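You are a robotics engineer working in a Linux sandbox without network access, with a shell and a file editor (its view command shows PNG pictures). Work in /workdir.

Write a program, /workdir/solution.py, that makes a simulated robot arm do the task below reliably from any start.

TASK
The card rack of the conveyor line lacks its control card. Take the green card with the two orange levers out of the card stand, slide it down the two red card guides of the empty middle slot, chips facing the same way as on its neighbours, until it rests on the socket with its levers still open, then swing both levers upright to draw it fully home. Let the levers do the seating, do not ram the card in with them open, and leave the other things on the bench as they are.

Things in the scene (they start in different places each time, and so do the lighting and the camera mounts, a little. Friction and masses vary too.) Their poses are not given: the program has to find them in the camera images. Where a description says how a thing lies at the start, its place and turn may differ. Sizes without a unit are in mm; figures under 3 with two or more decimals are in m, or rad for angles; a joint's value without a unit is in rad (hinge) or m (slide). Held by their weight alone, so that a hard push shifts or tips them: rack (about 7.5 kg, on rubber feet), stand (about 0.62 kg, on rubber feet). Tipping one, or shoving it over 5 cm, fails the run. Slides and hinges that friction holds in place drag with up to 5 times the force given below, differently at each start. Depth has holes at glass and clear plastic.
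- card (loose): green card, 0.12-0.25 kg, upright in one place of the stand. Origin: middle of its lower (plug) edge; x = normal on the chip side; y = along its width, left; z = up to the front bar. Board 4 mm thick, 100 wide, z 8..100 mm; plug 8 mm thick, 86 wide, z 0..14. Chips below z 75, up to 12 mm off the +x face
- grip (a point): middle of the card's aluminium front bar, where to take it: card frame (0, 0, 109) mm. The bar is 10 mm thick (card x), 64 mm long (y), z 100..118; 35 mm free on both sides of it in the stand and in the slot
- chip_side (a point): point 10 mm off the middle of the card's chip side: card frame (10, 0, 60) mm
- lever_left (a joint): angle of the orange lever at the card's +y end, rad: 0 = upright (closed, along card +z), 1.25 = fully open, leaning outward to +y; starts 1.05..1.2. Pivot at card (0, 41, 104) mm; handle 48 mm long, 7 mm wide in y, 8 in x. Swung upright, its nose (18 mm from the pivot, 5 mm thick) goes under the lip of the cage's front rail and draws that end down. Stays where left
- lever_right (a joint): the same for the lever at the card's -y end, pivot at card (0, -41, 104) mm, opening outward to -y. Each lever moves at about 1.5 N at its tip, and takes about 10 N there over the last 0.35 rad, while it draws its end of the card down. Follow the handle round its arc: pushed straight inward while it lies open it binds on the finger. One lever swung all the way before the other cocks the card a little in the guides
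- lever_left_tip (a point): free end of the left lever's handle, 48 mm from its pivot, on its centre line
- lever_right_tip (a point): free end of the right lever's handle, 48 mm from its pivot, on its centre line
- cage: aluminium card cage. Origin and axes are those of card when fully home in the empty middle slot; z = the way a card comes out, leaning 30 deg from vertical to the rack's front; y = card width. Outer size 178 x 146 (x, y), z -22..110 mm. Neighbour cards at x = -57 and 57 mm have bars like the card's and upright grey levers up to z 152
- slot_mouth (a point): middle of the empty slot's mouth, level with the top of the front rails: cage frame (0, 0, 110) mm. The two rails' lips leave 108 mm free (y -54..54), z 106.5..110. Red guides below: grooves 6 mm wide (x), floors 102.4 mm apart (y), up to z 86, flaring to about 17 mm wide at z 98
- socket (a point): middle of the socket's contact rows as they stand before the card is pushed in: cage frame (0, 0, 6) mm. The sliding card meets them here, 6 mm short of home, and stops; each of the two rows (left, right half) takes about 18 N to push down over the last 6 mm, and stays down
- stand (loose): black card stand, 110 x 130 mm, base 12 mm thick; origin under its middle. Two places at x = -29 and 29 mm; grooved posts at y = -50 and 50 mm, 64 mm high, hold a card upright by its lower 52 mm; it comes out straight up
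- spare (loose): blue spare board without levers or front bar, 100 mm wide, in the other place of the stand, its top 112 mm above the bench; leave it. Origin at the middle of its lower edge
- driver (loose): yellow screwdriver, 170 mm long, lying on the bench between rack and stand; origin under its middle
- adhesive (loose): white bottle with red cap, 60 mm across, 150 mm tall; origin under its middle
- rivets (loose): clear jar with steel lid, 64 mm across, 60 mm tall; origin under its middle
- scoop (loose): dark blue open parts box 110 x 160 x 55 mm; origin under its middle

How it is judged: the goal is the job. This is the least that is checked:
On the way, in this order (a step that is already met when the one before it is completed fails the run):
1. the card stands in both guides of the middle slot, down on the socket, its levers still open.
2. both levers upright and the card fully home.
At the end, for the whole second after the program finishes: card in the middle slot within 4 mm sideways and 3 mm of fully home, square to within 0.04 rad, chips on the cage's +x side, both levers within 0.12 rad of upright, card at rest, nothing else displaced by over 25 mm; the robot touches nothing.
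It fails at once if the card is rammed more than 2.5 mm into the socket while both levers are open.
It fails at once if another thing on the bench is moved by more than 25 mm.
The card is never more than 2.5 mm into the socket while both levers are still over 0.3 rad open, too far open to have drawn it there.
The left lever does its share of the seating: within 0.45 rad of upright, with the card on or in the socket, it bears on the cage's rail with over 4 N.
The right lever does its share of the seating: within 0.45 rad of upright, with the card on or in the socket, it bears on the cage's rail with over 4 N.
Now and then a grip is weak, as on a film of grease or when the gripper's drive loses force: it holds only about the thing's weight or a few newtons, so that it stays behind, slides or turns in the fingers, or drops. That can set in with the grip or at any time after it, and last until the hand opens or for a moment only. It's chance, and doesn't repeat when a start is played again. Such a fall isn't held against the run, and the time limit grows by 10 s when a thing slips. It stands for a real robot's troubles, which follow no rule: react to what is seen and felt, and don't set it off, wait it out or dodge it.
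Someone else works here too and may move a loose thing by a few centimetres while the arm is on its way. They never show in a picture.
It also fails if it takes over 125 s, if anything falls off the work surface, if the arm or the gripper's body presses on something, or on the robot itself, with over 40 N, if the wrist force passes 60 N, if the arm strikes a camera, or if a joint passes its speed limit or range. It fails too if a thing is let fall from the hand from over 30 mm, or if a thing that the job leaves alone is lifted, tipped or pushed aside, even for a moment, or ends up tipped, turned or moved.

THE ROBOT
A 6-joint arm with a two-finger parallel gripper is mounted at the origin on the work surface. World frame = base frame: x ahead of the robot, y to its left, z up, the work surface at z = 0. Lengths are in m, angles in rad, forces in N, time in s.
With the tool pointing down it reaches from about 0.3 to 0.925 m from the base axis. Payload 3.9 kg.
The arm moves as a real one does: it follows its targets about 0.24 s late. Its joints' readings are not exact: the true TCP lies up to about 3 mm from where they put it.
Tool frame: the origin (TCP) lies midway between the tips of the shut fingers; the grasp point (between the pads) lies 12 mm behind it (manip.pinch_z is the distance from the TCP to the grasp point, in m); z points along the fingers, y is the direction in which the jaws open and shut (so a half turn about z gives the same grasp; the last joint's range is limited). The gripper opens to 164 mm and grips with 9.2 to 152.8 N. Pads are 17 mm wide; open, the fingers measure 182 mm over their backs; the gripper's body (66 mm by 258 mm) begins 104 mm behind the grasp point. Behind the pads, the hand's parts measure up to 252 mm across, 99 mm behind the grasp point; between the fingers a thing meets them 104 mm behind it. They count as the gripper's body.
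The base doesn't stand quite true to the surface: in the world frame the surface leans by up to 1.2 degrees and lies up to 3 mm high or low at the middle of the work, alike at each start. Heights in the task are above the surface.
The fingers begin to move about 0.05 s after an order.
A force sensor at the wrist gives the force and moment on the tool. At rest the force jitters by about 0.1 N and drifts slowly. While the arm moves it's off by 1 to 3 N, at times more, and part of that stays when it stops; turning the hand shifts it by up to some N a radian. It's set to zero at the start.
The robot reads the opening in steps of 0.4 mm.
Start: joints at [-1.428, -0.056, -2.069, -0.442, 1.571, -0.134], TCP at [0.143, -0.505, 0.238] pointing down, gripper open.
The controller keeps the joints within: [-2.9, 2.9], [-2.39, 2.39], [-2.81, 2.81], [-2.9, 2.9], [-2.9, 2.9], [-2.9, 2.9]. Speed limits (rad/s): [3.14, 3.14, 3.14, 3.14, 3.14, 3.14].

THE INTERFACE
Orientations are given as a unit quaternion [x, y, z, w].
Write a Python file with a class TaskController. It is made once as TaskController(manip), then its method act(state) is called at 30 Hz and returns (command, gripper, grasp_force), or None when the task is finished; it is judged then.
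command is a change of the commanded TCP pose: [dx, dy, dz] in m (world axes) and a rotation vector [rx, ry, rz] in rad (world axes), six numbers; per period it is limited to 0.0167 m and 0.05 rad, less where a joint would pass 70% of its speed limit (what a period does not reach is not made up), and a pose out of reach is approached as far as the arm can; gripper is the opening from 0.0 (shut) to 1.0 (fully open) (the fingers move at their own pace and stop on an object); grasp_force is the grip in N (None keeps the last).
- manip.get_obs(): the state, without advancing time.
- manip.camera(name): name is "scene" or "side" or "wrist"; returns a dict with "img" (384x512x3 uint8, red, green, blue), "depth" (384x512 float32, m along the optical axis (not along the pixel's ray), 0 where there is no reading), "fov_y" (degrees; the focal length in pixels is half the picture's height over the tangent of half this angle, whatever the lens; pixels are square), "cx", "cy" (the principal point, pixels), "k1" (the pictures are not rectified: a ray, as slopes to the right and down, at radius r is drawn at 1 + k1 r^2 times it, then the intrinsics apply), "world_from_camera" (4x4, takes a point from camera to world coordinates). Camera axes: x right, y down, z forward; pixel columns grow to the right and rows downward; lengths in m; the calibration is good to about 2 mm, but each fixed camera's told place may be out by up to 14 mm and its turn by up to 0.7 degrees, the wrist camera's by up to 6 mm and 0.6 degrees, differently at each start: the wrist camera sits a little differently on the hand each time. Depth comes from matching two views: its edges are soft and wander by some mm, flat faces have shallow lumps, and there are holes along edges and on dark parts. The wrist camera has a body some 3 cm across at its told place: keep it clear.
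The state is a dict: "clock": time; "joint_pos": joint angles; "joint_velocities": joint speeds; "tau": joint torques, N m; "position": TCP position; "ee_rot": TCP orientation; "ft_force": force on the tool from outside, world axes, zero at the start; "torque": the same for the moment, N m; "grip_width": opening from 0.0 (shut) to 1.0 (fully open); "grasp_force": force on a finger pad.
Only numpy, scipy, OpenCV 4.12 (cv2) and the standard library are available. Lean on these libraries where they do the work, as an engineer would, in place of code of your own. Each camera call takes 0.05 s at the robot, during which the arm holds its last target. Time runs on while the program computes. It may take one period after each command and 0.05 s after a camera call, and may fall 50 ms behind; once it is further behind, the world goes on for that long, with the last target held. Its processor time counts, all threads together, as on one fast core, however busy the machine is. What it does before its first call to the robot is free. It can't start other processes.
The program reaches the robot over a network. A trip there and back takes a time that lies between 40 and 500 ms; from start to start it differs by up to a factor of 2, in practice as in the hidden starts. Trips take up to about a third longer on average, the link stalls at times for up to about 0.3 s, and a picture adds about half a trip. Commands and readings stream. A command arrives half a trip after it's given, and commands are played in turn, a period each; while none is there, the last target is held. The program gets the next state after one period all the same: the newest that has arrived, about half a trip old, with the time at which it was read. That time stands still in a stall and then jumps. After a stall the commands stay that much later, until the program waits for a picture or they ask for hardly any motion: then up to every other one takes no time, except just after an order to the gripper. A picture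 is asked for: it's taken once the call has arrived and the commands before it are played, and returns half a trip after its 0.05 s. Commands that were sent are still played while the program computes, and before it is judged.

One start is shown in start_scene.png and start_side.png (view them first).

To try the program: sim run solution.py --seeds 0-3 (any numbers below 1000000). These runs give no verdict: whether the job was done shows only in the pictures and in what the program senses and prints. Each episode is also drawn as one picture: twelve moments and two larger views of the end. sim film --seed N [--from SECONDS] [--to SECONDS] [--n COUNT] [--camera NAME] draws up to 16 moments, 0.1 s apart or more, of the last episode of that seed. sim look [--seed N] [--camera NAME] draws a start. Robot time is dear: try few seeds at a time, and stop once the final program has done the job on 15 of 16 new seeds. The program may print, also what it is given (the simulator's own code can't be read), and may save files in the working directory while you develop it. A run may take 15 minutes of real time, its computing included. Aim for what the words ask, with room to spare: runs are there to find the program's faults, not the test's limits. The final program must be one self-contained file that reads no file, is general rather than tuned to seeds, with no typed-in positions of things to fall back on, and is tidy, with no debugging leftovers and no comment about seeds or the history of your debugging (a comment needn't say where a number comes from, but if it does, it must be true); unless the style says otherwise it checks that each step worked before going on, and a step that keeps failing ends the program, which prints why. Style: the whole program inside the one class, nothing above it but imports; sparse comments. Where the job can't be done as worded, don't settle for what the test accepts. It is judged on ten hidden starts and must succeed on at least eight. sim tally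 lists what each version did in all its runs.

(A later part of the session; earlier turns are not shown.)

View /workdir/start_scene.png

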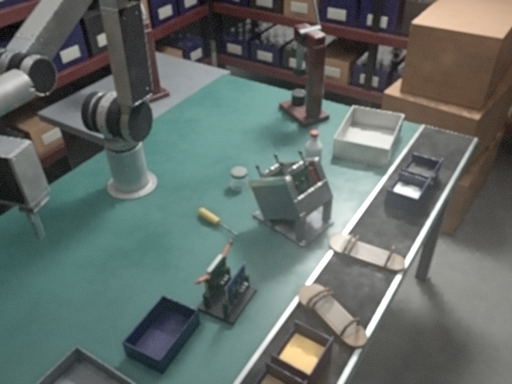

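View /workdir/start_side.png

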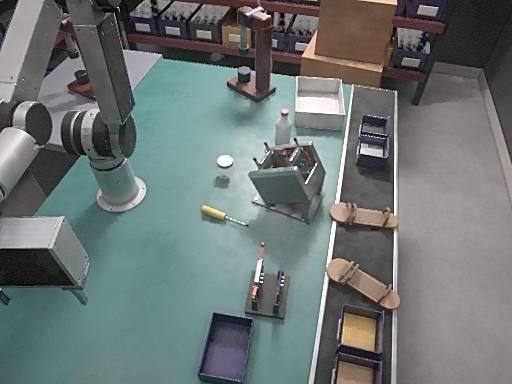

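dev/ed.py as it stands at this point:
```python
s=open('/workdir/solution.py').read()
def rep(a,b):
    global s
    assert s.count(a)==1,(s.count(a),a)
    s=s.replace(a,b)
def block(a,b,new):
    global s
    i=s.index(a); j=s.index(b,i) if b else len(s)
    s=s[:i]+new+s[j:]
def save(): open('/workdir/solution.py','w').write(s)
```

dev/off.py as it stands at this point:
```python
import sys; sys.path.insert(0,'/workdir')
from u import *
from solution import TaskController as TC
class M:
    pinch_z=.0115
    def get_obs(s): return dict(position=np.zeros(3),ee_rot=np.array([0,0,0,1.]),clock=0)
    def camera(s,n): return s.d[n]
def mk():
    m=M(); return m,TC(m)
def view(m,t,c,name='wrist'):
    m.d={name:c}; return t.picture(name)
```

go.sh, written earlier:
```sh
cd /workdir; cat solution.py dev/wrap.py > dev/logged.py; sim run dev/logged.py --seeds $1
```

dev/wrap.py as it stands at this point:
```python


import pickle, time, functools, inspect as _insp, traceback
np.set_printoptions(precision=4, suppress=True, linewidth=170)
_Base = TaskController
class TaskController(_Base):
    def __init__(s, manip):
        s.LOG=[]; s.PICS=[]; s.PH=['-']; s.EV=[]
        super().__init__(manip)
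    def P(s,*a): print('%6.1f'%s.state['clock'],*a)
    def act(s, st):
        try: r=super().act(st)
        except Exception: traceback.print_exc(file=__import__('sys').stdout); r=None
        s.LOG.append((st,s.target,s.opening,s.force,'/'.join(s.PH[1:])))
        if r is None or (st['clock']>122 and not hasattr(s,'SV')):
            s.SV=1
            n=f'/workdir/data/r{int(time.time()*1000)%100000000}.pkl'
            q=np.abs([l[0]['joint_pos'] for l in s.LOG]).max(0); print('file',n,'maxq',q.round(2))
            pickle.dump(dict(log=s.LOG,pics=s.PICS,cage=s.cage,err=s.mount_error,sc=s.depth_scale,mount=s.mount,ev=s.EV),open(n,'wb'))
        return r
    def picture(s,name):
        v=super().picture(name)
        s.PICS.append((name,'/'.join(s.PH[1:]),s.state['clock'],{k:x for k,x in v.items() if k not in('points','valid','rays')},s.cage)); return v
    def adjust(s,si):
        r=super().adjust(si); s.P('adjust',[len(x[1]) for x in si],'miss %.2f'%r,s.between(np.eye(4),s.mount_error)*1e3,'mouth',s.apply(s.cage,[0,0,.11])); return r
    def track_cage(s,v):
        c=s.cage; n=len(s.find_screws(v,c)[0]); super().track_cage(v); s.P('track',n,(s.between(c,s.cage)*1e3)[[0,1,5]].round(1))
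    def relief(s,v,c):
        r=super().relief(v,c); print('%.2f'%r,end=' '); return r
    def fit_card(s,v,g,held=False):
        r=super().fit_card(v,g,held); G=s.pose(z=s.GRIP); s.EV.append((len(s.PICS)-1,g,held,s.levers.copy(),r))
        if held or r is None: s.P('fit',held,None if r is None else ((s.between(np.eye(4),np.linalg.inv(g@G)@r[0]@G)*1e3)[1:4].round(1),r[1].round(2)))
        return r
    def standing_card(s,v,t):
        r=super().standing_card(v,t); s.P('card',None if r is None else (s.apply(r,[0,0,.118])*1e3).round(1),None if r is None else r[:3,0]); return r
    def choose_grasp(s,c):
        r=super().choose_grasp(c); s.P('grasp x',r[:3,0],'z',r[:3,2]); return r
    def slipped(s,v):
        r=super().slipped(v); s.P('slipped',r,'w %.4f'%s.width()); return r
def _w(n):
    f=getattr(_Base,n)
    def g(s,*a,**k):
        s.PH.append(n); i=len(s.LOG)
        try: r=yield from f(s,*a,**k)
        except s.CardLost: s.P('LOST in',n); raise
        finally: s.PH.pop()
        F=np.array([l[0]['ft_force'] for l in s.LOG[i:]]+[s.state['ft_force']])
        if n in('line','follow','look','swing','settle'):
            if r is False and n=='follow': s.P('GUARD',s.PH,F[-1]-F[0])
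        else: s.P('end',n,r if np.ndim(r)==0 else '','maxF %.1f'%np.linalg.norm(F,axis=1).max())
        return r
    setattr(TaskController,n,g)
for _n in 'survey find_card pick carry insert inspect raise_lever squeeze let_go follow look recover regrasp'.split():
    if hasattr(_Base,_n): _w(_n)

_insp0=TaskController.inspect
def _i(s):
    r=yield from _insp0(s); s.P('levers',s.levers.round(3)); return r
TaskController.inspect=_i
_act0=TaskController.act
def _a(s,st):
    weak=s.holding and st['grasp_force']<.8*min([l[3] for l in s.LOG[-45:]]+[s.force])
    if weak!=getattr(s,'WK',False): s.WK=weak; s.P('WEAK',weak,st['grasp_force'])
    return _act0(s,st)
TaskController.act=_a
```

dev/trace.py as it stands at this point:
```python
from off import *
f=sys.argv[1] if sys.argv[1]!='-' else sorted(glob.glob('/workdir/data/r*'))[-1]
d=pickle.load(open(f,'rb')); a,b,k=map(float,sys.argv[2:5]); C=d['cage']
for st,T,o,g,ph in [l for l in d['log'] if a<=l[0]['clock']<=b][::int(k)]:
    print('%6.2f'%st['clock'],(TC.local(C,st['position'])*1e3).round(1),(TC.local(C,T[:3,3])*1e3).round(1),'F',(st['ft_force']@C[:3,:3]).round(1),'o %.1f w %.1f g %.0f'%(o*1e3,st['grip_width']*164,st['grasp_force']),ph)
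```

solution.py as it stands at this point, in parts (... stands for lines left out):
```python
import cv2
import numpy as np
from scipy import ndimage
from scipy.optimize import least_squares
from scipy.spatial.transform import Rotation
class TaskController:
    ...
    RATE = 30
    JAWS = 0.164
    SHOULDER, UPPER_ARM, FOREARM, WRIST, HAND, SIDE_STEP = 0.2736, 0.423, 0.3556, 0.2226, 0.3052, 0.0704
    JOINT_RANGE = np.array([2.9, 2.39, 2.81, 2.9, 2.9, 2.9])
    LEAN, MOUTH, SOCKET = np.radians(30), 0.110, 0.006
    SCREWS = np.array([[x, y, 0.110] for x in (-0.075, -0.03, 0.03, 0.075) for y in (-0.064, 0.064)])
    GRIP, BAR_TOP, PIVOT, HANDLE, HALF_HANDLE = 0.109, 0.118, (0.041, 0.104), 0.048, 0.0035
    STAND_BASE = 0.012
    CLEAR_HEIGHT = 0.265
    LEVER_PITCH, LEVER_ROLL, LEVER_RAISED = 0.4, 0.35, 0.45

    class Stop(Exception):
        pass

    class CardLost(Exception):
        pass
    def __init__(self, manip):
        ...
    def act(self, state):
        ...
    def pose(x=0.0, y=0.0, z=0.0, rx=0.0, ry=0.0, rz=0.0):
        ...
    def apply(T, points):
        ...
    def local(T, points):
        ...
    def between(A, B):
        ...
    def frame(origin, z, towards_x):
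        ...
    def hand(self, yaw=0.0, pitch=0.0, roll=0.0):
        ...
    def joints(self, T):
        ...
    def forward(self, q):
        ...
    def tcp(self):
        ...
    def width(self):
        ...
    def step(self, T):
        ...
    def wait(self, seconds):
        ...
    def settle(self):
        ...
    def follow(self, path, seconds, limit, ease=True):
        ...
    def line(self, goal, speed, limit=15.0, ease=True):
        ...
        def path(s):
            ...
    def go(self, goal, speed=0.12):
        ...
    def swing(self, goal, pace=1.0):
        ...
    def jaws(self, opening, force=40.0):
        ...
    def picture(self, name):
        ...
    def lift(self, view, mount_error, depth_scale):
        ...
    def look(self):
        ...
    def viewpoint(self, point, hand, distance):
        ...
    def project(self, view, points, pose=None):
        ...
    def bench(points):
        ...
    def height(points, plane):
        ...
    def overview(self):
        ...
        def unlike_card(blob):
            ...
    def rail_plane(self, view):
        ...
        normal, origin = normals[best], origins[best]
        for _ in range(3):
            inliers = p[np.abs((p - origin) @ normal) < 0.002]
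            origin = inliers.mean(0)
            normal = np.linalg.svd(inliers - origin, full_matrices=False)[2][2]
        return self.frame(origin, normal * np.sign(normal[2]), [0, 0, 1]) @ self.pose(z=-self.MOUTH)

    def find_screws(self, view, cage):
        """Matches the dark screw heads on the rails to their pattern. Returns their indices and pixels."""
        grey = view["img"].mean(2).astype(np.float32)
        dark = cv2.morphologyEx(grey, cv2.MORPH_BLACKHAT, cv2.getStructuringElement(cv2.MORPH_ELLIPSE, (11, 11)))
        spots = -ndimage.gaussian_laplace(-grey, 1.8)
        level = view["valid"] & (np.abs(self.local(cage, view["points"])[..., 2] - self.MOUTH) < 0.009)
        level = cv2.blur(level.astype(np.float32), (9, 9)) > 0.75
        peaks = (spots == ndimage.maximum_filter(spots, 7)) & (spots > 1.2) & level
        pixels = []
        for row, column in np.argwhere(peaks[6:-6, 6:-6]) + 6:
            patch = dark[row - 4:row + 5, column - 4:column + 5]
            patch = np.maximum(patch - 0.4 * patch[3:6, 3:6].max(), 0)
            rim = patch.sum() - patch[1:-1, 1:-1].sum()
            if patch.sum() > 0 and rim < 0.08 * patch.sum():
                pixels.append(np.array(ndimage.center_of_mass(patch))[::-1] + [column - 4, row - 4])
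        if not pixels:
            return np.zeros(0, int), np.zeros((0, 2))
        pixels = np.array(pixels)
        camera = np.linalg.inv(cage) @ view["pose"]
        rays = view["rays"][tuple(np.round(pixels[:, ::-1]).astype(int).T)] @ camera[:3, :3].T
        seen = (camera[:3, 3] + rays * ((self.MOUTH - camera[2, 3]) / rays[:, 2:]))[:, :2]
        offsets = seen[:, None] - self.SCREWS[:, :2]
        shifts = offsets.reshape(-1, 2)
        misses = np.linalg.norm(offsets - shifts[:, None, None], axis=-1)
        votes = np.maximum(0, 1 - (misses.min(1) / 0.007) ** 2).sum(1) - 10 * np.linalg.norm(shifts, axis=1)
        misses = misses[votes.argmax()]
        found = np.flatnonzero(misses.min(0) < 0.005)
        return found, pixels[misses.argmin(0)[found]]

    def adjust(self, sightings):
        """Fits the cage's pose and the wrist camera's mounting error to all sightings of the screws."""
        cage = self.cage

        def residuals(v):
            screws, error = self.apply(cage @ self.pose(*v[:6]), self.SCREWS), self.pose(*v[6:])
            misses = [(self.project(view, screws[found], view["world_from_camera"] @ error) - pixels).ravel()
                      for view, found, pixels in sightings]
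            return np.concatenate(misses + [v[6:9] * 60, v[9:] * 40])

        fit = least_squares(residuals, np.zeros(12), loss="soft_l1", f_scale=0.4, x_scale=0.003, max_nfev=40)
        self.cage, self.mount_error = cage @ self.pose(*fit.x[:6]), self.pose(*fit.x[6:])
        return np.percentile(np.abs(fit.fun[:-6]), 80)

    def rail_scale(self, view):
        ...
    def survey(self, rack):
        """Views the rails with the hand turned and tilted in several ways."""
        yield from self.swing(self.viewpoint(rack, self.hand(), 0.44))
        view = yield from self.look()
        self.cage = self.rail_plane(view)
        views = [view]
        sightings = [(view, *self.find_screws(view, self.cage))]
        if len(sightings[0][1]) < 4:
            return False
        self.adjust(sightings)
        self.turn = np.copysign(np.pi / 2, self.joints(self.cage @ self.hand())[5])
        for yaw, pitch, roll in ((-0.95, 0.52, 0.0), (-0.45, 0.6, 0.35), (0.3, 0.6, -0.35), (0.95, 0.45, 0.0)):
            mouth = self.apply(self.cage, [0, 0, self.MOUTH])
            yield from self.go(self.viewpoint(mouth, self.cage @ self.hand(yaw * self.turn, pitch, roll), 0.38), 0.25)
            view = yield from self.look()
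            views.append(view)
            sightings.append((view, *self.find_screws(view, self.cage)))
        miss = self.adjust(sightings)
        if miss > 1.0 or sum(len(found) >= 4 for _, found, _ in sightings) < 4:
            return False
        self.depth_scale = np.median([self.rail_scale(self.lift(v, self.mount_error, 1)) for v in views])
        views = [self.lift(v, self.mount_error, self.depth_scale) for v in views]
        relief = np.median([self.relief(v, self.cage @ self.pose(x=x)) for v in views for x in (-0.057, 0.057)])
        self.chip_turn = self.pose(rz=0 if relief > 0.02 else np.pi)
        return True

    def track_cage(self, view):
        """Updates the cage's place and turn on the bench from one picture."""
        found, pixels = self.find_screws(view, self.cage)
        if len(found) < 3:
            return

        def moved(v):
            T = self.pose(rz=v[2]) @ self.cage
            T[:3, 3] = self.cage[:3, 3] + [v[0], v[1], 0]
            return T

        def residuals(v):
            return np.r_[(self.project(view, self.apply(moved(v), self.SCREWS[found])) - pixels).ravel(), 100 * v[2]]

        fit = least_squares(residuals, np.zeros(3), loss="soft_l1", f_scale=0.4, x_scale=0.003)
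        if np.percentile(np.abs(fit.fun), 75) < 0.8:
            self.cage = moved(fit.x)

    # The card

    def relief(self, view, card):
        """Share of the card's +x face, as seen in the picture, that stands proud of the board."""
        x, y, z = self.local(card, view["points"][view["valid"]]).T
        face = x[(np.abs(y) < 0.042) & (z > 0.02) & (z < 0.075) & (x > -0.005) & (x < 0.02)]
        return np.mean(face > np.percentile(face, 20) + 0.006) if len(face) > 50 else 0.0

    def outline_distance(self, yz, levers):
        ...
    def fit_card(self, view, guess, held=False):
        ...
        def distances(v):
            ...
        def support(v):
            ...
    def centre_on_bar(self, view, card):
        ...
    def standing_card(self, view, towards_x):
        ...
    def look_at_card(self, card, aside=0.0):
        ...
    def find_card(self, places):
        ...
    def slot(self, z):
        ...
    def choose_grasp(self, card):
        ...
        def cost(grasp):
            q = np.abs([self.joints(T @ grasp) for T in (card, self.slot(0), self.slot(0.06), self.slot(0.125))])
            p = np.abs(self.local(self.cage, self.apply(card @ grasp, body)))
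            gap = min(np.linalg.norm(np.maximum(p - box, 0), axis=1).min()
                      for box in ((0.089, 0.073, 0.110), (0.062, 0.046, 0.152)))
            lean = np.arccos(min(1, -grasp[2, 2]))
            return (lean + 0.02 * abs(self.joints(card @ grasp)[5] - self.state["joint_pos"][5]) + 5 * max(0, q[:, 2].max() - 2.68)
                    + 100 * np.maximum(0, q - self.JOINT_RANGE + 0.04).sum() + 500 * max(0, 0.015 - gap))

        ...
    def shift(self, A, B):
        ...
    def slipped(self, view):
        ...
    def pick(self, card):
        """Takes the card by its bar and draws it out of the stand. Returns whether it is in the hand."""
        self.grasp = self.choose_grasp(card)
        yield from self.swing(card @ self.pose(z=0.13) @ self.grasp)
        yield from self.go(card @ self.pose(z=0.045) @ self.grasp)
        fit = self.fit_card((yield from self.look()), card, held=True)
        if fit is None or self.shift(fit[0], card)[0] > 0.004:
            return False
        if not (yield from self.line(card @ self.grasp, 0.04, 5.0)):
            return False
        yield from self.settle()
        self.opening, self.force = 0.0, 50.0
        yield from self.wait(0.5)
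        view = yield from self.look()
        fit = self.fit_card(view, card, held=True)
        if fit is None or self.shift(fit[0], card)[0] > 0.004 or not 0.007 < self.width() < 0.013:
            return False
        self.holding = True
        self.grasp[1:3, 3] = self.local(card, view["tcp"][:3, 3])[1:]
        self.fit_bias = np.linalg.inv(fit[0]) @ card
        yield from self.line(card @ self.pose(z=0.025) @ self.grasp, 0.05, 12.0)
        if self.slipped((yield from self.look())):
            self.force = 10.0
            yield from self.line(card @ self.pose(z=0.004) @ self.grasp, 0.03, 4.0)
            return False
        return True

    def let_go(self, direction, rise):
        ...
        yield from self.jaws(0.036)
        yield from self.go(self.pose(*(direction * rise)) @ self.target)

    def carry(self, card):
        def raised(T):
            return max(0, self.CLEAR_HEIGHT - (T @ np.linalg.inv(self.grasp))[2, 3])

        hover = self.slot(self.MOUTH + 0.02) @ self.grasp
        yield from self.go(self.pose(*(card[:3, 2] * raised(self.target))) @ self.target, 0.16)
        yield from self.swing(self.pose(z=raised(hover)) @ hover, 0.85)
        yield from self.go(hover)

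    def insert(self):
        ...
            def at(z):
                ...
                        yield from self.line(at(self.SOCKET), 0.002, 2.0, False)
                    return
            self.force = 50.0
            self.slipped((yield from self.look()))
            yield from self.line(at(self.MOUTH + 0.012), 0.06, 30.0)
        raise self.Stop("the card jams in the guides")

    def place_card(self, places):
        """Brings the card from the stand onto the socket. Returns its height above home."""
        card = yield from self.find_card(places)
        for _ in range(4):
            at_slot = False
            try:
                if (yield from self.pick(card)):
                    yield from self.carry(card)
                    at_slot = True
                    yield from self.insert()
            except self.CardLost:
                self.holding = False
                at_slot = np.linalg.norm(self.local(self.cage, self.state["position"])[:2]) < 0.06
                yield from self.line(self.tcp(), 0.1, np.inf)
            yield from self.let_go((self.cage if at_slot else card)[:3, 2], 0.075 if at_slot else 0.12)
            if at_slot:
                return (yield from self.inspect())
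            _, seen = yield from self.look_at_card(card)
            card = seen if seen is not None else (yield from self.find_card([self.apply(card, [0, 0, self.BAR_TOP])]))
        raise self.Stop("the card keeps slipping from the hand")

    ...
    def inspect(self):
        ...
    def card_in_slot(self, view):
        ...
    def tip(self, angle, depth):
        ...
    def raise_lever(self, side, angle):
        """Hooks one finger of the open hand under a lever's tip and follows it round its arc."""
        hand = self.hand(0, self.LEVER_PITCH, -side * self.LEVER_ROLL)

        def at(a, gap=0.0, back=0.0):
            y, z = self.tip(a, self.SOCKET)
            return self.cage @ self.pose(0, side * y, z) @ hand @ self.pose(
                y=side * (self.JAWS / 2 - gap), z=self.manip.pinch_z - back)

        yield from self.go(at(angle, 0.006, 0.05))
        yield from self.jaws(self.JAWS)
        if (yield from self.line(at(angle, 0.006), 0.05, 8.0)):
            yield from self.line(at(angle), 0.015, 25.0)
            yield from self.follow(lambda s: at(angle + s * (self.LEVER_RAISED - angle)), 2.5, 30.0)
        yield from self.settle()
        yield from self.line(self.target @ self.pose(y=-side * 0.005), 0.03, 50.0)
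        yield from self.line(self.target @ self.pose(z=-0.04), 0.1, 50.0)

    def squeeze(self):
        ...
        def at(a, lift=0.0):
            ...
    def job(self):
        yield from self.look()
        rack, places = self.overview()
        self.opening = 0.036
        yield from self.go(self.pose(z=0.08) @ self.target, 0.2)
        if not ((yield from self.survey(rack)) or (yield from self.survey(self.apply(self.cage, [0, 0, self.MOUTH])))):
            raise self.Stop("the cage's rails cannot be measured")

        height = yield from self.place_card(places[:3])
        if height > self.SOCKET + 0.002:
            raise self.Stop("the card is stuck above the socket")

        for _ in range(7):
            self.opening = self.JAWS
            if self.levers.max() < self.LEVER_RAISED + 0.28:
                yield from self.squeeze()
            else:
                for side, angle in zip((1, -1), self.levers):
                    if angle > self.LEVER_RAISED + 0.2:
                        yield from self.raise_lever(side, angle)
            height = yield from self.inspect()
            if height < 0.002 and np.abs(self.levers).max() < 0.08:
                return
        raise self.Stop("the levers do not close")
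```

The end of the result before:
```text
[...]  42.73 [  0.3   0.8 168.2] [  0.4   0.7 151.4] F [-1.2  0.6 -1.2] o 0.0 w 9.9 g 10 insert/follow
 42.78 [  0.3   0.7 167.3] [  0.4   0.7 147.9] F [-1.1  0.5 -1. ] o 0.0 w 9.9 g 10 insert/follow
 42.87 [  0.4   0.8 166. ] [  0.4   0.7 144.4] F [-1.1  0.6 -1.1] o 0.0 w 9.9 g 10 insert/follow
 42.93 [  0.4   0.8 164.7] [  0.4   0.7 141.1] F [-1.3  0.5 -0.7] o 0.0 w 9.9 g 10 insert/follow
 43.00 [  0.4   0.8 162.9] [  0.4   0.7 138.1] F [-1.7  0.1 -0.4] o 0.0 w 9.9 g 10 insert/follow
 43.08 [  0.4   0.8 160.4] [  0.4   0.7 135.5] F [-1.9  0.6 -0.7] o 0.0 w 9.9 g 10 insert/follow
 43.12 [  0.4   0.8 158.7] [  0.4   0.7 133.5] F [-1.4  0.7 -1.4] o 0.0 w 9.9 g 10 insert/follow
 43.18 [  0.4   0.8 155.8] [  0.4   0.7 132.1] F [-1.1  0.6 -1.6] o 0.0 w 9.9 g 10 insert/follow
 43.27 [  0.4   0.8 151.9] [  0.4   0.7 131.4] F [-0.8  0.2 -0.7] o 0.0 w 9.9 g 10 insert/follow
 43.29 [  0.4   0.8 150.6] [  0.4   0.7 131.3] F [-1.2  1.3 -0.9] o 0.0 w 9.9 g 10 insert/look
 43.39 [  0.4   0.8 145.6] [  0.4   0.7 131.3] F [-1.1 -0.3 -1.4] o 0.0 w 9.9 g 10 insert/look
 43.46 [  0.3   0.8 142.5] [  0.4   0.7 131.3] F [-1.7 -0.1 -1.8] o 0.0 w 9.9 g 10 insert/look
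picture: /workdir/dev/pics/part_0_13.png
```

```bash
cd /workdir; rm -rf dev/pics; cd dev; python3 - <<'E'
from ed import *
block("    def find_screws(","    def adjust(",'''    def dark_spots(self, view):
        """Pixels and places of small dark dots on faces that lean as the rails do."""
        grey = view["img"].mean(2).astype(np.float32)
        dark = cv2.morphologyEx(grey, cv2.MORPH_BLACKHAT, cv2.getStructuringElement(cv2.MORPH_ELLIPSE, (13, 13)))
        spots = ndimage.gaussian_laplace(grey, 1.8)
        level = self.local(self.cage, view["points"])[..., 2] - self.MOUTH
        peaks = (spots == ndimage.maximum_filter(spots, 7)) & (spots > 1.2)
        near = view["valid"] & (np.abs(level) < 0.035)
        pixels, places = [], []
        for row, column in np.argwhere((peaks & ndimage.binary_dilation(near, iterations=2))[6:-6, 6:-6]) + 6:
            window = np.s_[row - 5:row + 6, column - 5:column + 6]
            patch = np.maximum(dark[window] - 0.4 * dark[window][4:7, 4:7].max(), 0)
            levels = level[window][near[window]]
            if len(levels) < 70 or patch[1:-1, 1:-1].sum() <= 0.9 * patch.sum():
                continue
            low, middle, high = np.percentile(levels, [20, 50, 80])
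            if high - low < 0.004:
                pixels.append(np.array(ndimage.center_of_mass(patch))[::-1] + [column - 5, row - 5])
                eye, ray = view["pose"][:3, 3], view["pose"][:3, :3] @ view["rays"][row, column]
                places.append(eye + ray * (self.MOUTH + middle - self.local(self.cage, eye)[2]) / (ray @ self.cage[:3, 2]))
        return np.reshape(pixels, (-1, 2)), np.reshape(places, (-1, 3))

    def find_screws(self, view, rise=0.012):
        """Matches the dots to the pattern of the rails' screws, shifted and turned. Returns indices and pixels."""
        pixels, places = self.dark_spots(view)
        best, found = 0, (np.zeros(0, int), np.zeros((0, 2)))
        for turn in np.linspace(-0.24, 0.24, 17):
            pattern = self.apply(self.pose(rz=turn), (self.SCREWS - [0, 0, self.MOUTH]) @ self.cage[:3, :3].T)
            offsets = places[:, None] - pattern - self.apply(self.cage, [0, 0, self.MOUTH])
            for shift in offsets[(np.abs(offsets[..., 2]) < rise) & (np.linalg.norm(offsets, axis=2) < 0.08)]:
                misses = np.linalg.norm(offsets - shift, axis=2)
                votes = np.maximum(0, 1 - (misses.min(0) / 0.007) ** 2).sum() - 10 * np.linalg.norm(shift) - 2 * abs(turn)
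                if votes > best:
                    screws = np.flatnonzero(misses.min(0) < 0.005)
                    best, found = votes, (screws, pixels[misses.argmin(0)[screws]])
        return found

''')
rep("""        return np.percentile(np.abs(fit.fun[:-6]), 80)
""","""        misses = np.split(np.abs(fit.fun[:-6]), np.cumsum([2 * len(found) for _, found, _ in sightings[:-1]]))
        return max(np.percentile(m, 65) for m in misses if len(m))
""")
rep("""        yield from self.swing(self.viewpoint(rack, self.hand(), 0.44))
""","""        self.mount_error = np.eye(4)
        yield from self.swing(self.viewpoint(rack, self.hand(), 0.44))
""")
rep("sightings = [(view, *self.find_screws(view, self.cage))]","sightings = [(view, *self.find_screws(view, rise=0.04))]")
rep("sightings.append((view, *self.find_screws(view, self.cage)))","sightings.append((view, *self.find_screws(view)))")
block("    def track_cage(","    # The card",'''    def track_cage(self, view):
        """Updates the cage's place and turn on the bench. Returns how far it moved, or None if it is not seen."""
        found, pixels = self.find_screws(view)
        if len(found) < 3:
            return None
        up = self.cage[:3, :3] @ [np.sin(self.LEAN), 0, np.cos(self.LEAN)]
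        base = self.frame(self.apply(self.cage, [0, 0, self.MOUTH]), up, self.cage[:3, 0])
        on_base = np.linalg.inv(base) @ self.cage

        def moved(v):
            return base @ self.pose(v[0], v[1], rz=v[2]) @ on_base

        def residuals(v):
            return np.r_[(self.project(view, self.apply(moved(v), self.SCREWS[found])) - pixels).ravel(), 10 * v[2]]

        fit = least_squares(residuals, np.zeros(3), loss="soft_l1", f_scale=0.4, x_scale=0.01)
        if np.percentile(np.abs(fit.fun[:-1]), 75) > 1.2:
            return None
        self.cage = moved(fit.x)
        return np.linalg.norm(fit.x * [1, 1, 0.06])

''')
rep("self.slot(0.06), self.slot(0.125))","self.slot(0.06), self.slot(0.12), self.slot(0.17))")
rep("card @ self.pose(z=0.045) @ self.grasp)","card @ self.pose(z=0.028) @ self.grasp)")
rep("card @ self.grasp, 0.04, 5.0)","card @ self.grasp, 0.03, 5.0)")
rep("    CLEAR_HEIGHT = 0.265\n","    CLEAR_HEIGHT, HOVER = 0.265, 0.135\n")
block("        hover = self.slot(self.MOUTH + 0.02) @ self.grasp","    def place_card(",'''        above = self.slot(self.HOVER + 0.035) @ self.grasp
        yield from self.go(self.pose(*(card[:3, 2] * raised(self.target))) @ self.target, 0.16)
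        yield from self.swing(self.pose(z=raised(above)) @ above, 0.85)
        yield from self.go(above)
        yield from self.go(self.slot(self.HOVER) @ self.grasp, 0.1)

    def insert(self):
        """Slides the card down the guides onto the socket, in a grip that slips before the socket gives."""
        offsets = [0, 0.002, -0.002, 0.004, -0.004]
        jammed = False

        def at(z):
            return self.slot(z) @ self.pose(y=offsets[0] if z > 0.06 else 0) @ self.grasp

        for _ in range(5):
            view = yield from self.look()
            moved, slipped = self.track_cage(view), self.slipped(view)
            if moved is None:
                yield from self.go(self.pose(*(0.03 * self.cage[:3, 2])) @ self.target)
                continue
            if jammed and moved < 0.005:
                offsets.pop(0)
            if moved > 0.005 or slipped:
                yield from self.go(at(self.HOVER - 0.005), 0.08)
            jammed = moved < 0.005
            if not jammed:
                continue
            self.force = 17.0
            straight_up = self.cage[:3, 2]
            if (yield from self.line(at(self.MOUTH + 0.006), 0.025, 6.0, False)) \\
                    and (yield from self.line(at(0.07), 0.02, 6.0, False)) \\
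                    and (yield from self.line(at(0.035), 0.035, 6.0)):
                view = yield from self.look()
                self.slipped(view)
                if (self.track_cage(view) or 0) < 0.005:
                    return (yield from self.touch_down(at))
            self.force = 50.0
            self.slipped((yield from self.look()))
            depth = self.HOVER - self.local(self.cage, (self.target @ np.linalg.inv(self.grasp))[:3, 3])[2]
            yield from self.line(self.pose(*(straight_up * depth)) @ self.target, 0.06, 30.0)
        raise self.Stop("the card does not go into the guides")

    def touch_down(self, at):
        self.force = 13.0
        free = self.state["ft_force"].copy()
        yield from self.line(at(self.SOCKET + 0.002), 0.016, 4.0)
        yield from self.settle()
        if (self.state["ft_force"] - free) @ self.cage[:3, 2] < 2.0:
            yield from self.line(at(self.SOCKET), 0.002, 2.0, False)

''')
rep("""        yield from self.go(at(angle, 0.006, 0.05))
        yield from self.jaws(self.JAWS)
""","""        yield from self.go(at(angle, 0.006, 0.05))
        yield from self.jaws(self.JAWS)
        self.track_cage((yield from self.look()))
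        yield from self.go(at(angle, 0.006, 0.04))
""")
rep("if height < 0.002 and","if height < 0.0022 and")
save()
s=open('wrap.py').read()
s=s.replace("n=len(s.find_screws(v,c)[0]); super().track_cage(v); s.P('track',n,(s.between(c,s.cage)*1e3)[[0,1,5]].round(1))","n=len(s.find_screws(v)[0]); r=super().track_cage(v); s.P('track',n,r is not None,(s.between(c,s.cage)*1e3)[[0,1,5]].round(1)); return r")
s=s.replace("'survey find_card","'touch_down survey find_card")
open('wrap.py','w').write(s)
E
cat > t7.py <<'E'
from off import *
import time
rng=np.random.default_rng(0)
for f in sorted(glob.glob('/workdir/data/r*')):
    d=pickle.load(open(f,'rb')); m,t=mk(); t.mount=d['mount']; o=f[-12:-4]+' '
    W=[p for p in d['pics'] if p[0]=='wrist']; si=[]; t0=time.time()
    for n,ph,tm,c,cage in [p for p in W if 'survey' in p[1]]:
        v=view(m,t,c)
        if not si: t.cage=t.rail_plane(v); si.append((v,*t.find_screws(v,.04))); t.adjust(si)
        else: si.append((v,*t.find_screws(v)))
    o+='%s %.2f %s %.1fs'%([len(x[1]) for x in si],t.adjust(si),np.abs(t.between(t.mount_error,d['err'])*1e3).max().round(1),time.time()-t0)
    t.depth_scale=d.get('sc',1);t.mount_error=d['err']
    for n,ph,tm,c,cage in [p for p in W if 'ins' in p[1]][:5]:
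        v=view(m,t,c); t.cage=cage; r=t.track_cage(v); ref=t.cage; n=len(t.find_screws(v)[0]); bad=0
        for k in range(4):
            a=rng.uniform(0,6.3); T=t.pose(rz=rng.uniform(-.15,.15))@ref; T[:3,3]=ref[:3,3]+[.04*np.cos(a),.04*np.sin(a),0]; t.cage=T
            r2=t.track_cage(v); bad+= 1 if r2 is None else 10*(np.linalg.norm(t.between(t.cage,ref)[:3])>.003)
        o+=' | %d %s %d'%(n,None if r is None else round(r*1e3,1),bad)
    print(o)
E
python3 t7.py
```

```text
14335916 [8, 8, 6, 6, 8] 0.31 2.1 0.2s | 4 0.3 0 | 4 0.2 0 | 8 0.1 0 | 8 0.0 0
14555624 [7, 8, 6, 6, 8] 0.32 1.9 0.2s | 8 1.6 0 | 1 None 4 | 8 1.2 0 | 8 0.0 0 | 8 0.0 0
14607172 [7, 8, 6, 6, 8] 0.37 0.2 0.2s | 4 0.4 0 | 4 0.7 0 | 8 0.1 0 | 8 0.0 0 | 8 0.0 0
14785915 [7, 8, 5, 6, 8] 0.33 0.3 0.2s | 5 1.3 0 | 1 None 4 | 8 1.9 0 | 8 0.0 0 | 8 0.1 0
14879097 [6, 8, 5, 5, 8] 0.32 0.5 0.2s
14879333 [6, 8, 6, 6, 8] 0.21 0.6 0.2s
14880066 [7, 8, 4, 6, 8] 0.28 1.3 0.2s
14880297 [7, 8, 6, 6, 8] 0.30 0.5 0.2s
14899349 [8, 8, 5, 6, 8] 0.35 0.8 0.2s
14899892 [7, 8, 5, 5, 8] 0.42 0.3 0.2s
14900804 [6, 8, 6, 6, 8] 0.23 0.4 0.2s
14960210 [6, 8, 5, 5, 8] 0.32 0.5 0.2s | 4 0.2 0 | 4 0.4 0 | 8 0.3 0 | 8 0.1 0 | 8 0.0 0
14960898 [7, 8, 4, 6, 8] 0.28 1.3 0.2s | 6 1.4 0 | 4 1.3 0 | 8 1.0 0 | 8 0.1 0 | 8 0.1 0
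14960962 [7, 8, 6, 6, 8] 0.23 0.4 0.2s | 4 1.1 0 | 4 0.8 0 | 8 0.7 0 | 7 0.1 0 | 8 0.2 0
14961268 [7, 8, 5, 5, 8] 0.46 0.6 0.2s | 7 1.5 0 | 3 31.9 0 | 3 32.1 0 | 2 None 4 | 8 1.6 0
```

```bash
cd /workdir/dev; python3 - <<'E'
from ed import *
rep("(13, 13)))\n        spots = ndimage.gaussian_laplace(grey, 1.8)","(17, 17)))\n        spots = ndimage.gaussian_laplace(grey, 2.0)")
rep("(spots > 1.2)","(spots > 1.0)")
block("        for row, column in np.argwhere((peaks","        return np.reshape(pixels",'''        distance = ndimage.maximum_filter(np.where(near, view["depth"], 0), 5)
        for row, column in np.argwhere((peaks & (distance > 0))[5:-5, 5:-5]) + 5:
            r = min(max(4, round(1.9 / distance[row, column])), row, column, *(np.array(grey.shape) - [row, column] - 1))
            window = np.s_[row - r:row + r + 1, column - r:column + r + 1]
            patch = np.maximum(dark[window] - 0.45 * dark[row - 1:row + 2, column - 1:column + 2].max(), 0)
            levels = level[window][near[window]]
            if len(levels) < 0.6 * patch.size or patch[1:-1, 1:-1].sum() <= 0.9 * patch.sum():
                continue
            low, middle, high = np.percentile(levels, [20, 50, 80])
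            if high - low < 0.004:
                pixels.append(np.array(ndimage.center_of_mass(patch))[::-1] + [column - r, row - r])
                eye, ray = view["pose"][:3, 3], view["pose"][:3, :3] @ view["rays"][row, column]
                places.append(eye + ray * (self.MOUTH + middle - self.local(self.cage, eye)[2]) / (ray @ self.cage[:3, 2]))
''')
block("    def insert(self):","    def place_card(",'''    def line_up(self):
        """Holds the card over the mouth, wherever the rack and the card in the fingers now are."""
        for _ in range(4):
            view = yield from self.look()
            moved, _ = self.track_cage(view), self.slipped(view)
            if moved is None:
                yield from self.go(self.pose(*(0.03 * self.cage[:3, 2])) @ self.target)
            elif moved > 0.005:
                yield from self.go(self.slot(self.HOVER) @ self.grasp, 0.08)
            else:
                return
        raise self.Stop("the slot is not seen from above")

    def slide_in(self, aside):
        """Slides the card down the guides in a light grip. Returns whether it went in freely."""
        self.force = 17.0
        for z, y, speed in ((self.MOUTH + 0.012, aside, 0.025), (0.07, aside, 0.02), (0.035, 0, 0.03)):
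            if not (yield from self.line(self.slot(z) @ self.pose(y=y) @ self.grasp, speed, 6.0, ease=y != aside)):
                return False
        view = yield from self.look()
        self.slipped(view)
        return (self.track_cage(view) or 0) < 0.005

    def touch_down(self):
        """Sets the card on the socket, in a grip that slips before the socket gives."""
        self.force = 13.0
        free = self.state["ft_force"].copy()
        yield from self.line(self.slot(self.SOCKET + 0.002) @ self.grasp, 0.016, 4.0)
        yield from self.settle()
        if (self.state["ft_force"] - free) @ self.cage[:3, 2] < 2.0:
            yield from self.line(self.slot(self.SOCKET) @ self.grasp, 0.002, 2.0, ease=False)

    def insert(self):
        for aside in (0, 0, 0.0025, -0.0025):
            yield from self.line_up()
            out = self.cage[:3, 2]
            if (yield from self.slide_in(aside)):
                return (yield from self.touch_down())
            self.force = 50.0
            self.slipped((yield from self.look()))
            height = self.local(self.cage, (self.target @ np.linalg.inv(self.grasp))[:3, 3])[2]
            yield from self.line(self.pose(*(out * (self.HOVER - height))) @ self.target, 0.06, 30.0)
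        raise self.Stop("the card does not go into the guides")

''')
rep("""        for z, y, speed in ((self.MOUTH + 0.012, aside, 0.025), (0.07, aside, 0.02), (0.035, 0, 0.03)):
            if not (yield from self.line(self.slot(z) @ self.pose(y=y) @ self.grasp, speed, 6.0, ease=y != aside)):
""","""        for z, y, speed in ((self.MOUTH + 0.01, aside, 0.025), (0.07, aside, 0.02), (0.035, 0, 0.03)):
            if not (yield from self.line(self.slot(z) @ self.pose(y=y) @ self.grasp, speed, 6.0, ease=False)):
""")
rep("""            moved, _ = self.track_cage(view), self.slipped(view)
""","""            moved = self.track_cage(view)
            self.slipped(view)
""")
save()
E
python3 t7.py;  bash go.sh 8,11,13,15
```

```text
14335916 [8, 8, 6, 6, 8] 0.32 2.1 0.2s | 4 0.3 0 | 4 0.2 0 | 8 0.1 0 | 8 0.0 0
14555624 [6, 8, 6, 7, 8] 0.34 1.0 0.2s | 8 1.6 0 | 4 0.9 0 | 8 1.2 0 | 8 0.0 0 | 8 0.0 0
14607172 [7, 8, 6, 7, 8] 0.39 0.2 0.2s | 4 0.5 0 | 4 0.7 0 | 8 0.1 0 | 8 0.0 0 | 8 0.0 0
14785915 [7, 8, 5, 7, 8] 0.34 0.4 0.2s | 8 1.2 0 | 4 2.0 2 | 8 1.9 0 | 8 0.1 0 | 8 0.1 0
14879097 [6, 8, 5, 6, 8] 0.36 0.4 0.2s
14879333 [7, 8, 7, 6, 8] 0.20 0.1 0.2s
14880066 [7, 8, 4, 6, 8] 0.29 0.8 0.2s
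14880297 [8, 8, 6, 6, 8] 0.29 0.9 0.2s
14899349 [8, 8, 5, 6, 8] 0.37 0.8 0.2s
14899892 [7, 8, 5, 5, 8] 0.39 0.4 0.2s
14900804 [6, 8, 6, 6, 8] 0.23 0.3 0.2s
14960210 [6, 8, 5, 6, 8] 0.36 0.4 0.2s | 4 0.2 0 | 4 0.4 0 | 8 0.3 0 | 8 0.1 0 | 8 0.1 0
14960898 [7, 8, 4, 6, 8] 0.29 0.8 0.2s | 6 1.4 0 | 4 1.3 0 | 8 1.0 0 | 8 0.1 0 | 8 0.1 0
14960962 [8, 8, 6, 6, 8] 0.29 1.2 0.2s | 4 1.1 0 | 4 0.7 0 | 8 0.8 0 | 7 0.2 0 | 8 0.2 0
14961268 [7, 8, 5, 6, 8] 0.44 0.6 0.2s | 7 1.5 0 | 3 32.0 0 | 3 32.1 0 | 4 1.0 0 | 8 1.7 0
seed 8: ran (84.01 s, 0.78 s of it while the program computed)
  peaks (forces smoothed over 0.04 s; joint_speed as a share of its limit): {'wrist_N': 11.29, 'joint_speed': 0.44}
  printed:
       6.6 adjust [7] miss 0.05 [-0.  0.  0. -0.  0.  0.] mouth [0.4323 0.219  0.1693]
      18.6 adjust [7, 8, 5, 7, 8] miss 0.42 [ 1.684  -3.3303  1.7669 -3.0344 -5.1854  3.8772] mouth [0.4341 0.2197 0.1682]
    0.07 0.08 0.06 0.08 0.08 0.09 0.06 0.06 0.07 0.08   18.6 end survey True maxF 4.4
      21.6 card [ 568.5 -170.9  125.8] [ 0.9983 -0.0571  0.0075]
      23.7 card [ 568.9 -169.6  125.7] [ 0.9985 -0.0536  0.0111]
    0.06   26.0 card [ 568.5 -170.9  126.9] [ 0.9985 -0.0537  0.0055]
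    0.00   28.1 card [ 568.7 -170.1  126.1] [ 0.9986 -0.0514  0.0087]
      28.1 end find_card  maxF 5.3
      28.1 grasp x [ 0.      0.9689 -0.2474] z [ 0.     -0.2474 -0.9689]
      31.0 fit True (array([0.3, 0.3, 4.8]), array([1.16, 1.14]))
      33.9 fit True (array([ 0.7, -0.1, 10. ]), array([1.16, 1.14]))
      35.7 fit True (array([ 0.7, -0. ,  9.7]), array([1.16, 1.14]))
      35.7 slipped False w 0.0095
      35.7 end pick True maxF 5.0
      39.8 end carry None maxF 5.9
      41.3 track 6 True [ 1.4  0.4 -4.9]
      41.3 fit True (array([0.7, 0.1, 9.1]), array([1.16, 1.14]))
      41.3 slipped False w 0.0095
      47.1 fit True (array([0.8, 0. , 9.4]), array([1.16, 1.14]))
      47.1 slipped False w 0.0099
      47.1 track 4 True [-1.3  0.6 -2.6]
      50.6 end touch_down None maxF 3.4
      50.6 end insert None maxF 4.2
      52.1 end let_go None maxF 3.1
      55.4 track 8 True [ 0.4 -0.8  7.2]
      55.4 end inspect 0.0063996405644163035 maxF 3.3
      55.4 levers [1.12  1.154]
      57.5 track 4 True [ 0.1  0.5 -0.5]
      62.6 end raise_lever None maxF 10.4
      64.9 track 4 True [-0.5  0.2  2.3]
      69.9 end raise_lever None maxF 9.7
      71.8 track 8 True [ 0.4 -0.7 -1.6]
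      71.8 end inspect 0.006345929484824292 maxF 4.7
      71.8 levers [0.592 0.591]
      80.5 end squeeze None maxF 10.9
      82.4 track 8 True [ 0.1  0.  -0.6]
      82.4 end inspect 0.000821669421715146 maxF 3.9
      82.4 levers [-0.037  0.   ]
    Done: the card is home and both levers are upright.
    file /workdir/data/r15210214.pkl maxq [1.43 0.58 2.69 1.74 1.92 2.13]
seed 11: ran (80.98 s, 0.77 s of it while the program computed)
  peaks (forces smoothed over 0.04 s; joint_speed as a share of its limit): {'wrist_N': 12.54, 'joint_speed': 0.44}
  printed:
       6.0 adjust [8] miss 0.13 [-0. -0.  0. -0.  0. -0.] mouth [0.5336 0.123  0.1674]
      17.7 adjust [8, 8, 6, 6, 8] miss 0.29 [-1.6058 -5.0623 -2.3225 -1.5112 -8.161   3.6139] mouth [0.5385 0.1284 0.1689]
    0.05 0.08 0.05 0.10 0.10 0.09 0.06 0.07 0.07 0.08   17.7 end survey True maxF 5.3
      20.7 card [ 471.9 -257.1  125.9] [ 0.9603 -0.2788  0.0068]
      22.7 card [ 472.3 -256.2  125.7] [ 0.9595 -0.2817  0.0095]
    0.08   25.1 card [ 471.7 -256.7  126.8] [ 0.959  -0.2832  0.0062]
    0.00   27.0 card [ 472.3 -256.3  126.1] [ 0.9582 -0.2861  0.0072]
      27.0 end find_card  maxF 4.8
      27.0 grasp x [0. 1. 0.] z [ 0.  0. -1.]
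      29.8 fit True (array([ 0.2,  0.1, -2.3]), array([1.13, 1.2 ]))
      32.6 fit True (array([ 0.2,  0.2, -5.6]), array([1.13, 1.2 ]))
      34.3 fit True (array([ 0.3,  0.2, -2.8]), array([1.13, 1.2 ]))
      34.3 slipped False w 0.0095
      34.3 end pick True maxF 4.3
      38.4 end carry None maxF 5.0
      39.9 track 4 True [ 1.1  0.5 -2.8]
      39.9 fit True (array([ 0.3,  0.1, -3.8]), array([1.13, 1.2 ]))
      39.9 slipped False w 0.0095
      45.5 fit True (array([ 0.2,  0.2, -9.6]), array([1.13, 1.2 ]))
      45.5 slipped False w 0.0099
      45.5 track 4 True [-0.5  0.5  0.2]
      48.5 GUARD ['-', 'insert', 'touch_down'] [-4.7293 -0.8594  5.3611]
      48.5 end touch_down None maxF 6.0
      48.5 end insert None maxF 6.0
      49.9 end let_go None maxF 13.1
      53.0 track 8 True [ 0.  -1.   2.7]
      53.0 end inspect 0.006554098672025541 maxF 2.2
      53.0 levers [1.119 1.17 ]
      55.2 track 5 True [-0.1  0.3 -0. ]
      60.2 end raise_lever None maxF 6.9
      62.4 track 5 True [-0.   0.3  0. ]
      67.3 end raise_lever None maxF 12.4
      69.2 track 7 True [ 0.1 -0.6 -0. ]
      69.2 end inspect 0.006589036851387911 maxF 3.9
      69.2 levers [0.534 0.58 ]
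      77.8 end squeeze None maxF 11.4
      79.4 track 8 True [-0.   0.1 -0. ]
      79.4 end inspect 0.0013981720738120013 maxF 3.5
      79.4 levers [-0.03  -0.015]
    Done: the card is home and both levers are upright.
    file /workdir/data/r15210400.pkl maxq [1.43 0.39 2.57 1.78 1.92 2.15]
seed 13: ran (86.84 s, 0.97 s of it while the program computed)
  peaks (forces smoothed over 0.04 s; joint_speed as a share of its limit): {'wrist_N': 30.9, 'joint_speed': 0.46}; upsets: ['rack was moved 32 mm at 39.4 s']
  printed:
       4.9 adjust [7] miss 0.04 [-0.  0. -0. -0.  0.  0.] mouth [ 0.4314 -0.1216  0.1735]
      16.1 adjust [7, 8, 6, 5, 8] miss 0.46 [-1.7571 -1.6042  3.9385 -5.8512 -8.2911  4.9011] mouth [ 0.4296 -0.1161  0.1702]
    0.05 0.07 0.07 0.07 0.07 0.08 0.06 0.08 0.07 0.08   16.1 end survey True maxF 3.6
      18.7 card [527.6 203.5 126.6] [ 0.9722 -0.2338  0.0135]
      20.8 card [527.4 204.1 125.2] [ 0.9721 -0.2339  0.0155]
    0.06   23.4 card [526.5 203.4 127.3] [ 0.972  -0.2347  0.0118]
    0.00   25.4 card [526.9 203.9 126.1] [ 0.9724 -0.2329  0.0138]
      25.4 end find_card  maxF 4.2
      25.4 grasp x [ 0.     -0.8525 -0.5227] z [-0.      0.5227 -0.8525]
      28.2 fit True (array([ 0.7, -1.1, -7.7]), array([1.07, 1.19]))
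      31.1 fit True (array([ 0.6, -1.3, -5.7]), array([1.07, 1.19]))
      32.6 fit True (array([ 0.6, -1.5, -8.6]), array([1.07, 1.19]))
      32.6 slipped False w 0.0095
      32.6 end pick True maxF 3.8
      36.6 end carry None maxF 5.3
      38.0 track 7 True [-1.   0.9 -1.1]
      38.0 fit True (array([  0.6,  -1.4, -11. ]), array([1.07, 1.19]))
      38.0 slipped False w 0.0095
      40.2 GUARD ['-', 'insert'] [-17.5763  -5.0044  25.9545]
      41.7 fit True (array([  1. ,   3.7, 101.2]), array([1.07, 1.19]))
      41.7 slipped True w 0.0095
      43.3 track 3 True [  6.6 -31.2  -0.4]
      43.3 fit True (array([ 0.6, -1.5, -9.5]), array([1.07, 1.19]))
      43.3 slipped False w 0.0095
      45.0 track 7 True [ 0.2 -0.4 -0.2]
      45.0 fit True (array([ 0.5, -1.2, -3.2]), array([1.07, 1.19]))
      45.0 slipped False w 0.0095
      50.8 fit True (array([ 0.7, -1.4, -7.2]), array([1.07, 1.19]))
      50.8 slipped False w 0.0099
      50.8 track 4 True [ 0.3 -0.8 -1.8]
      54.2 end touch_down None maxF 2.2
      54.2 end insert None maxF 31.1
      55.7 end let_go None maxF 2.9
      58.8 track 8 True [ 0.5 -0.2  3.1]
      58.8 end inspect 0.006287712656181832 maxF 2.5
      58.8 levers [1.033 1.182]
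      60.8 track 5 True [0.6 0.1 1.5]
      65.9 end raise_lever None maxF 13.6
      68.1 track 5 True [-0.8  0.3 -0.8]
      73.0 end raise_lever None maxF 9.4
      74.7 track 8 True [ 0.2 -0.3 -0.2]
      74.7 end inspect 0.006362865975249626 maxF 5.5
      74.7 levers [0.573 0.606]
      83.5 end squeeze None maxF 10.4
      85.3 track 8 True [ 0.  0. -0.]
      85.3 end inspect 0.0008124976130182981 maxF 2.5
      85.3 levers [-0.051  0.001]
    Done: the card is home and both levers are upright.
    file /workdir/data/r15212794.pkl maxq [1.43 0.7  2.68 1.36 2.3  2.27]
seed 15: ran (80.87 s, 0.78 s of it while the program computed)
  peaks (forces smoothed over 0.04 s; joint_speed as a share of its limit): {'wrist_N': 18.05, 'joint_speed': 0.44}
  printed:
       6.3 adjust [6] miss 0.16 [-0. -0.  0. -0.  0.  0.] mouth [0.5179 0.32   0.1741]
      17.6 adjust [6, 8, 6, 6, 8] miss 0.22 [4.4909 0.3195 4.4567 6.5438 2.1134 5.3789] mouth [0.5199 0.3146 0.1688]
    0.05 0.07 0.07 0.06 0.09 0.09 0.06 0.06 0.07 0.08   17.6 end survey True maxF 3.7
      20.8 card [ 663.5 -173.1  127.4] [ 0.9926 -0.1209  0.0082]
      22.7 card [ 664.3 -172.2  127.3] [ 0.9915 -0.1298  0.0114]
    0.06   24.9 card [ 662.9 -173.4  127.8] [ 0.9926 -0.1212  0.0071]
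    0.00   26.8 card [ 663.8 -172.7  127.4] [ 0.992  -0.1262  0.0095]
      26.8 end find_card  maxF 4.4
      26.8 grasp x [0. 1. 0.] z [ 0.  0. -1.]
      29.5 fit True (array([  0.2,   0. , -10.6]), array([1.08, 1.14]))
      32.1 fit True (array([  0.2,   0.1, -13.7]), array([1.08, 1.14]))
      33.7 fit True (array([  0.2,   0.2, -18. ]), array([1.08, 1.14]))
      33.7 slipped False w 0.0095
      33.7 end pick True maxF 3.6
      38.5 end carry None maxF 3.8
      39.9 track 4 True [ 0.8  0.6 -1.5]
      39.9 fit True (array([  0.3,   0.2, -15.9]), array([1.08, 1.14]))
      39.9 slipped False w 0.0095
      45.4 fit True (array([  0.3,   0.1, -15.5]), array([1.08, 1.14]))
      45.4 slipped False w 0.0099
      45.4 track 4 True [-0.3  0.2  0.4]
      48.7 end touch_down None maxF 3.0
      48.7 end insert None maxF 3.0
      50.1 end let_go None maxF 3.8
      53.1 track 8 True [-0.  -0.5  0.4]
      53.1 end inspect 0.006088248092439602 maxF 2.4
      53.1 levers [1.062 1.127]
      55.1 track 5 True [-0.2 -0.1  1.1]
      60.1 end raise_lever None maxF 4.8
      62.3 track 5 True [ 0.2  0.2 -0.9]
      67.2 end raise_lever None maxF 10.6
      69.1 track 8 True [-0.  -0.1 -0.3]
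      69.1 end inspect 0.006045100167196643 maxF 2.7
      69.1 levers [0.513 0.558]
      77.6 end squeeze None maxF 17.8
      79.3 track 8 True [-0.  -0.  -0.2]
      79.3 end inspect 0.0008093760007261558 maxF 3.2
      79.3 levers [-0.027  0.023]
    Done: the card is home and both levers are upright.
    file /workdir/data/r15209083.pkl maxq [1.43 0.57 2.33 1.46 1.9  2.26]
seed 8 drawn, picture: /workdir/pics/film_43_8.png
seed 11 drawn, picture: /workdir/pics/film_43_11.png
seed 13 drawn, picture: /workdir/pics/film_43_13.png
seed 15 drawn, picture: /workdir/pics/film_43_15.png
4 run
```

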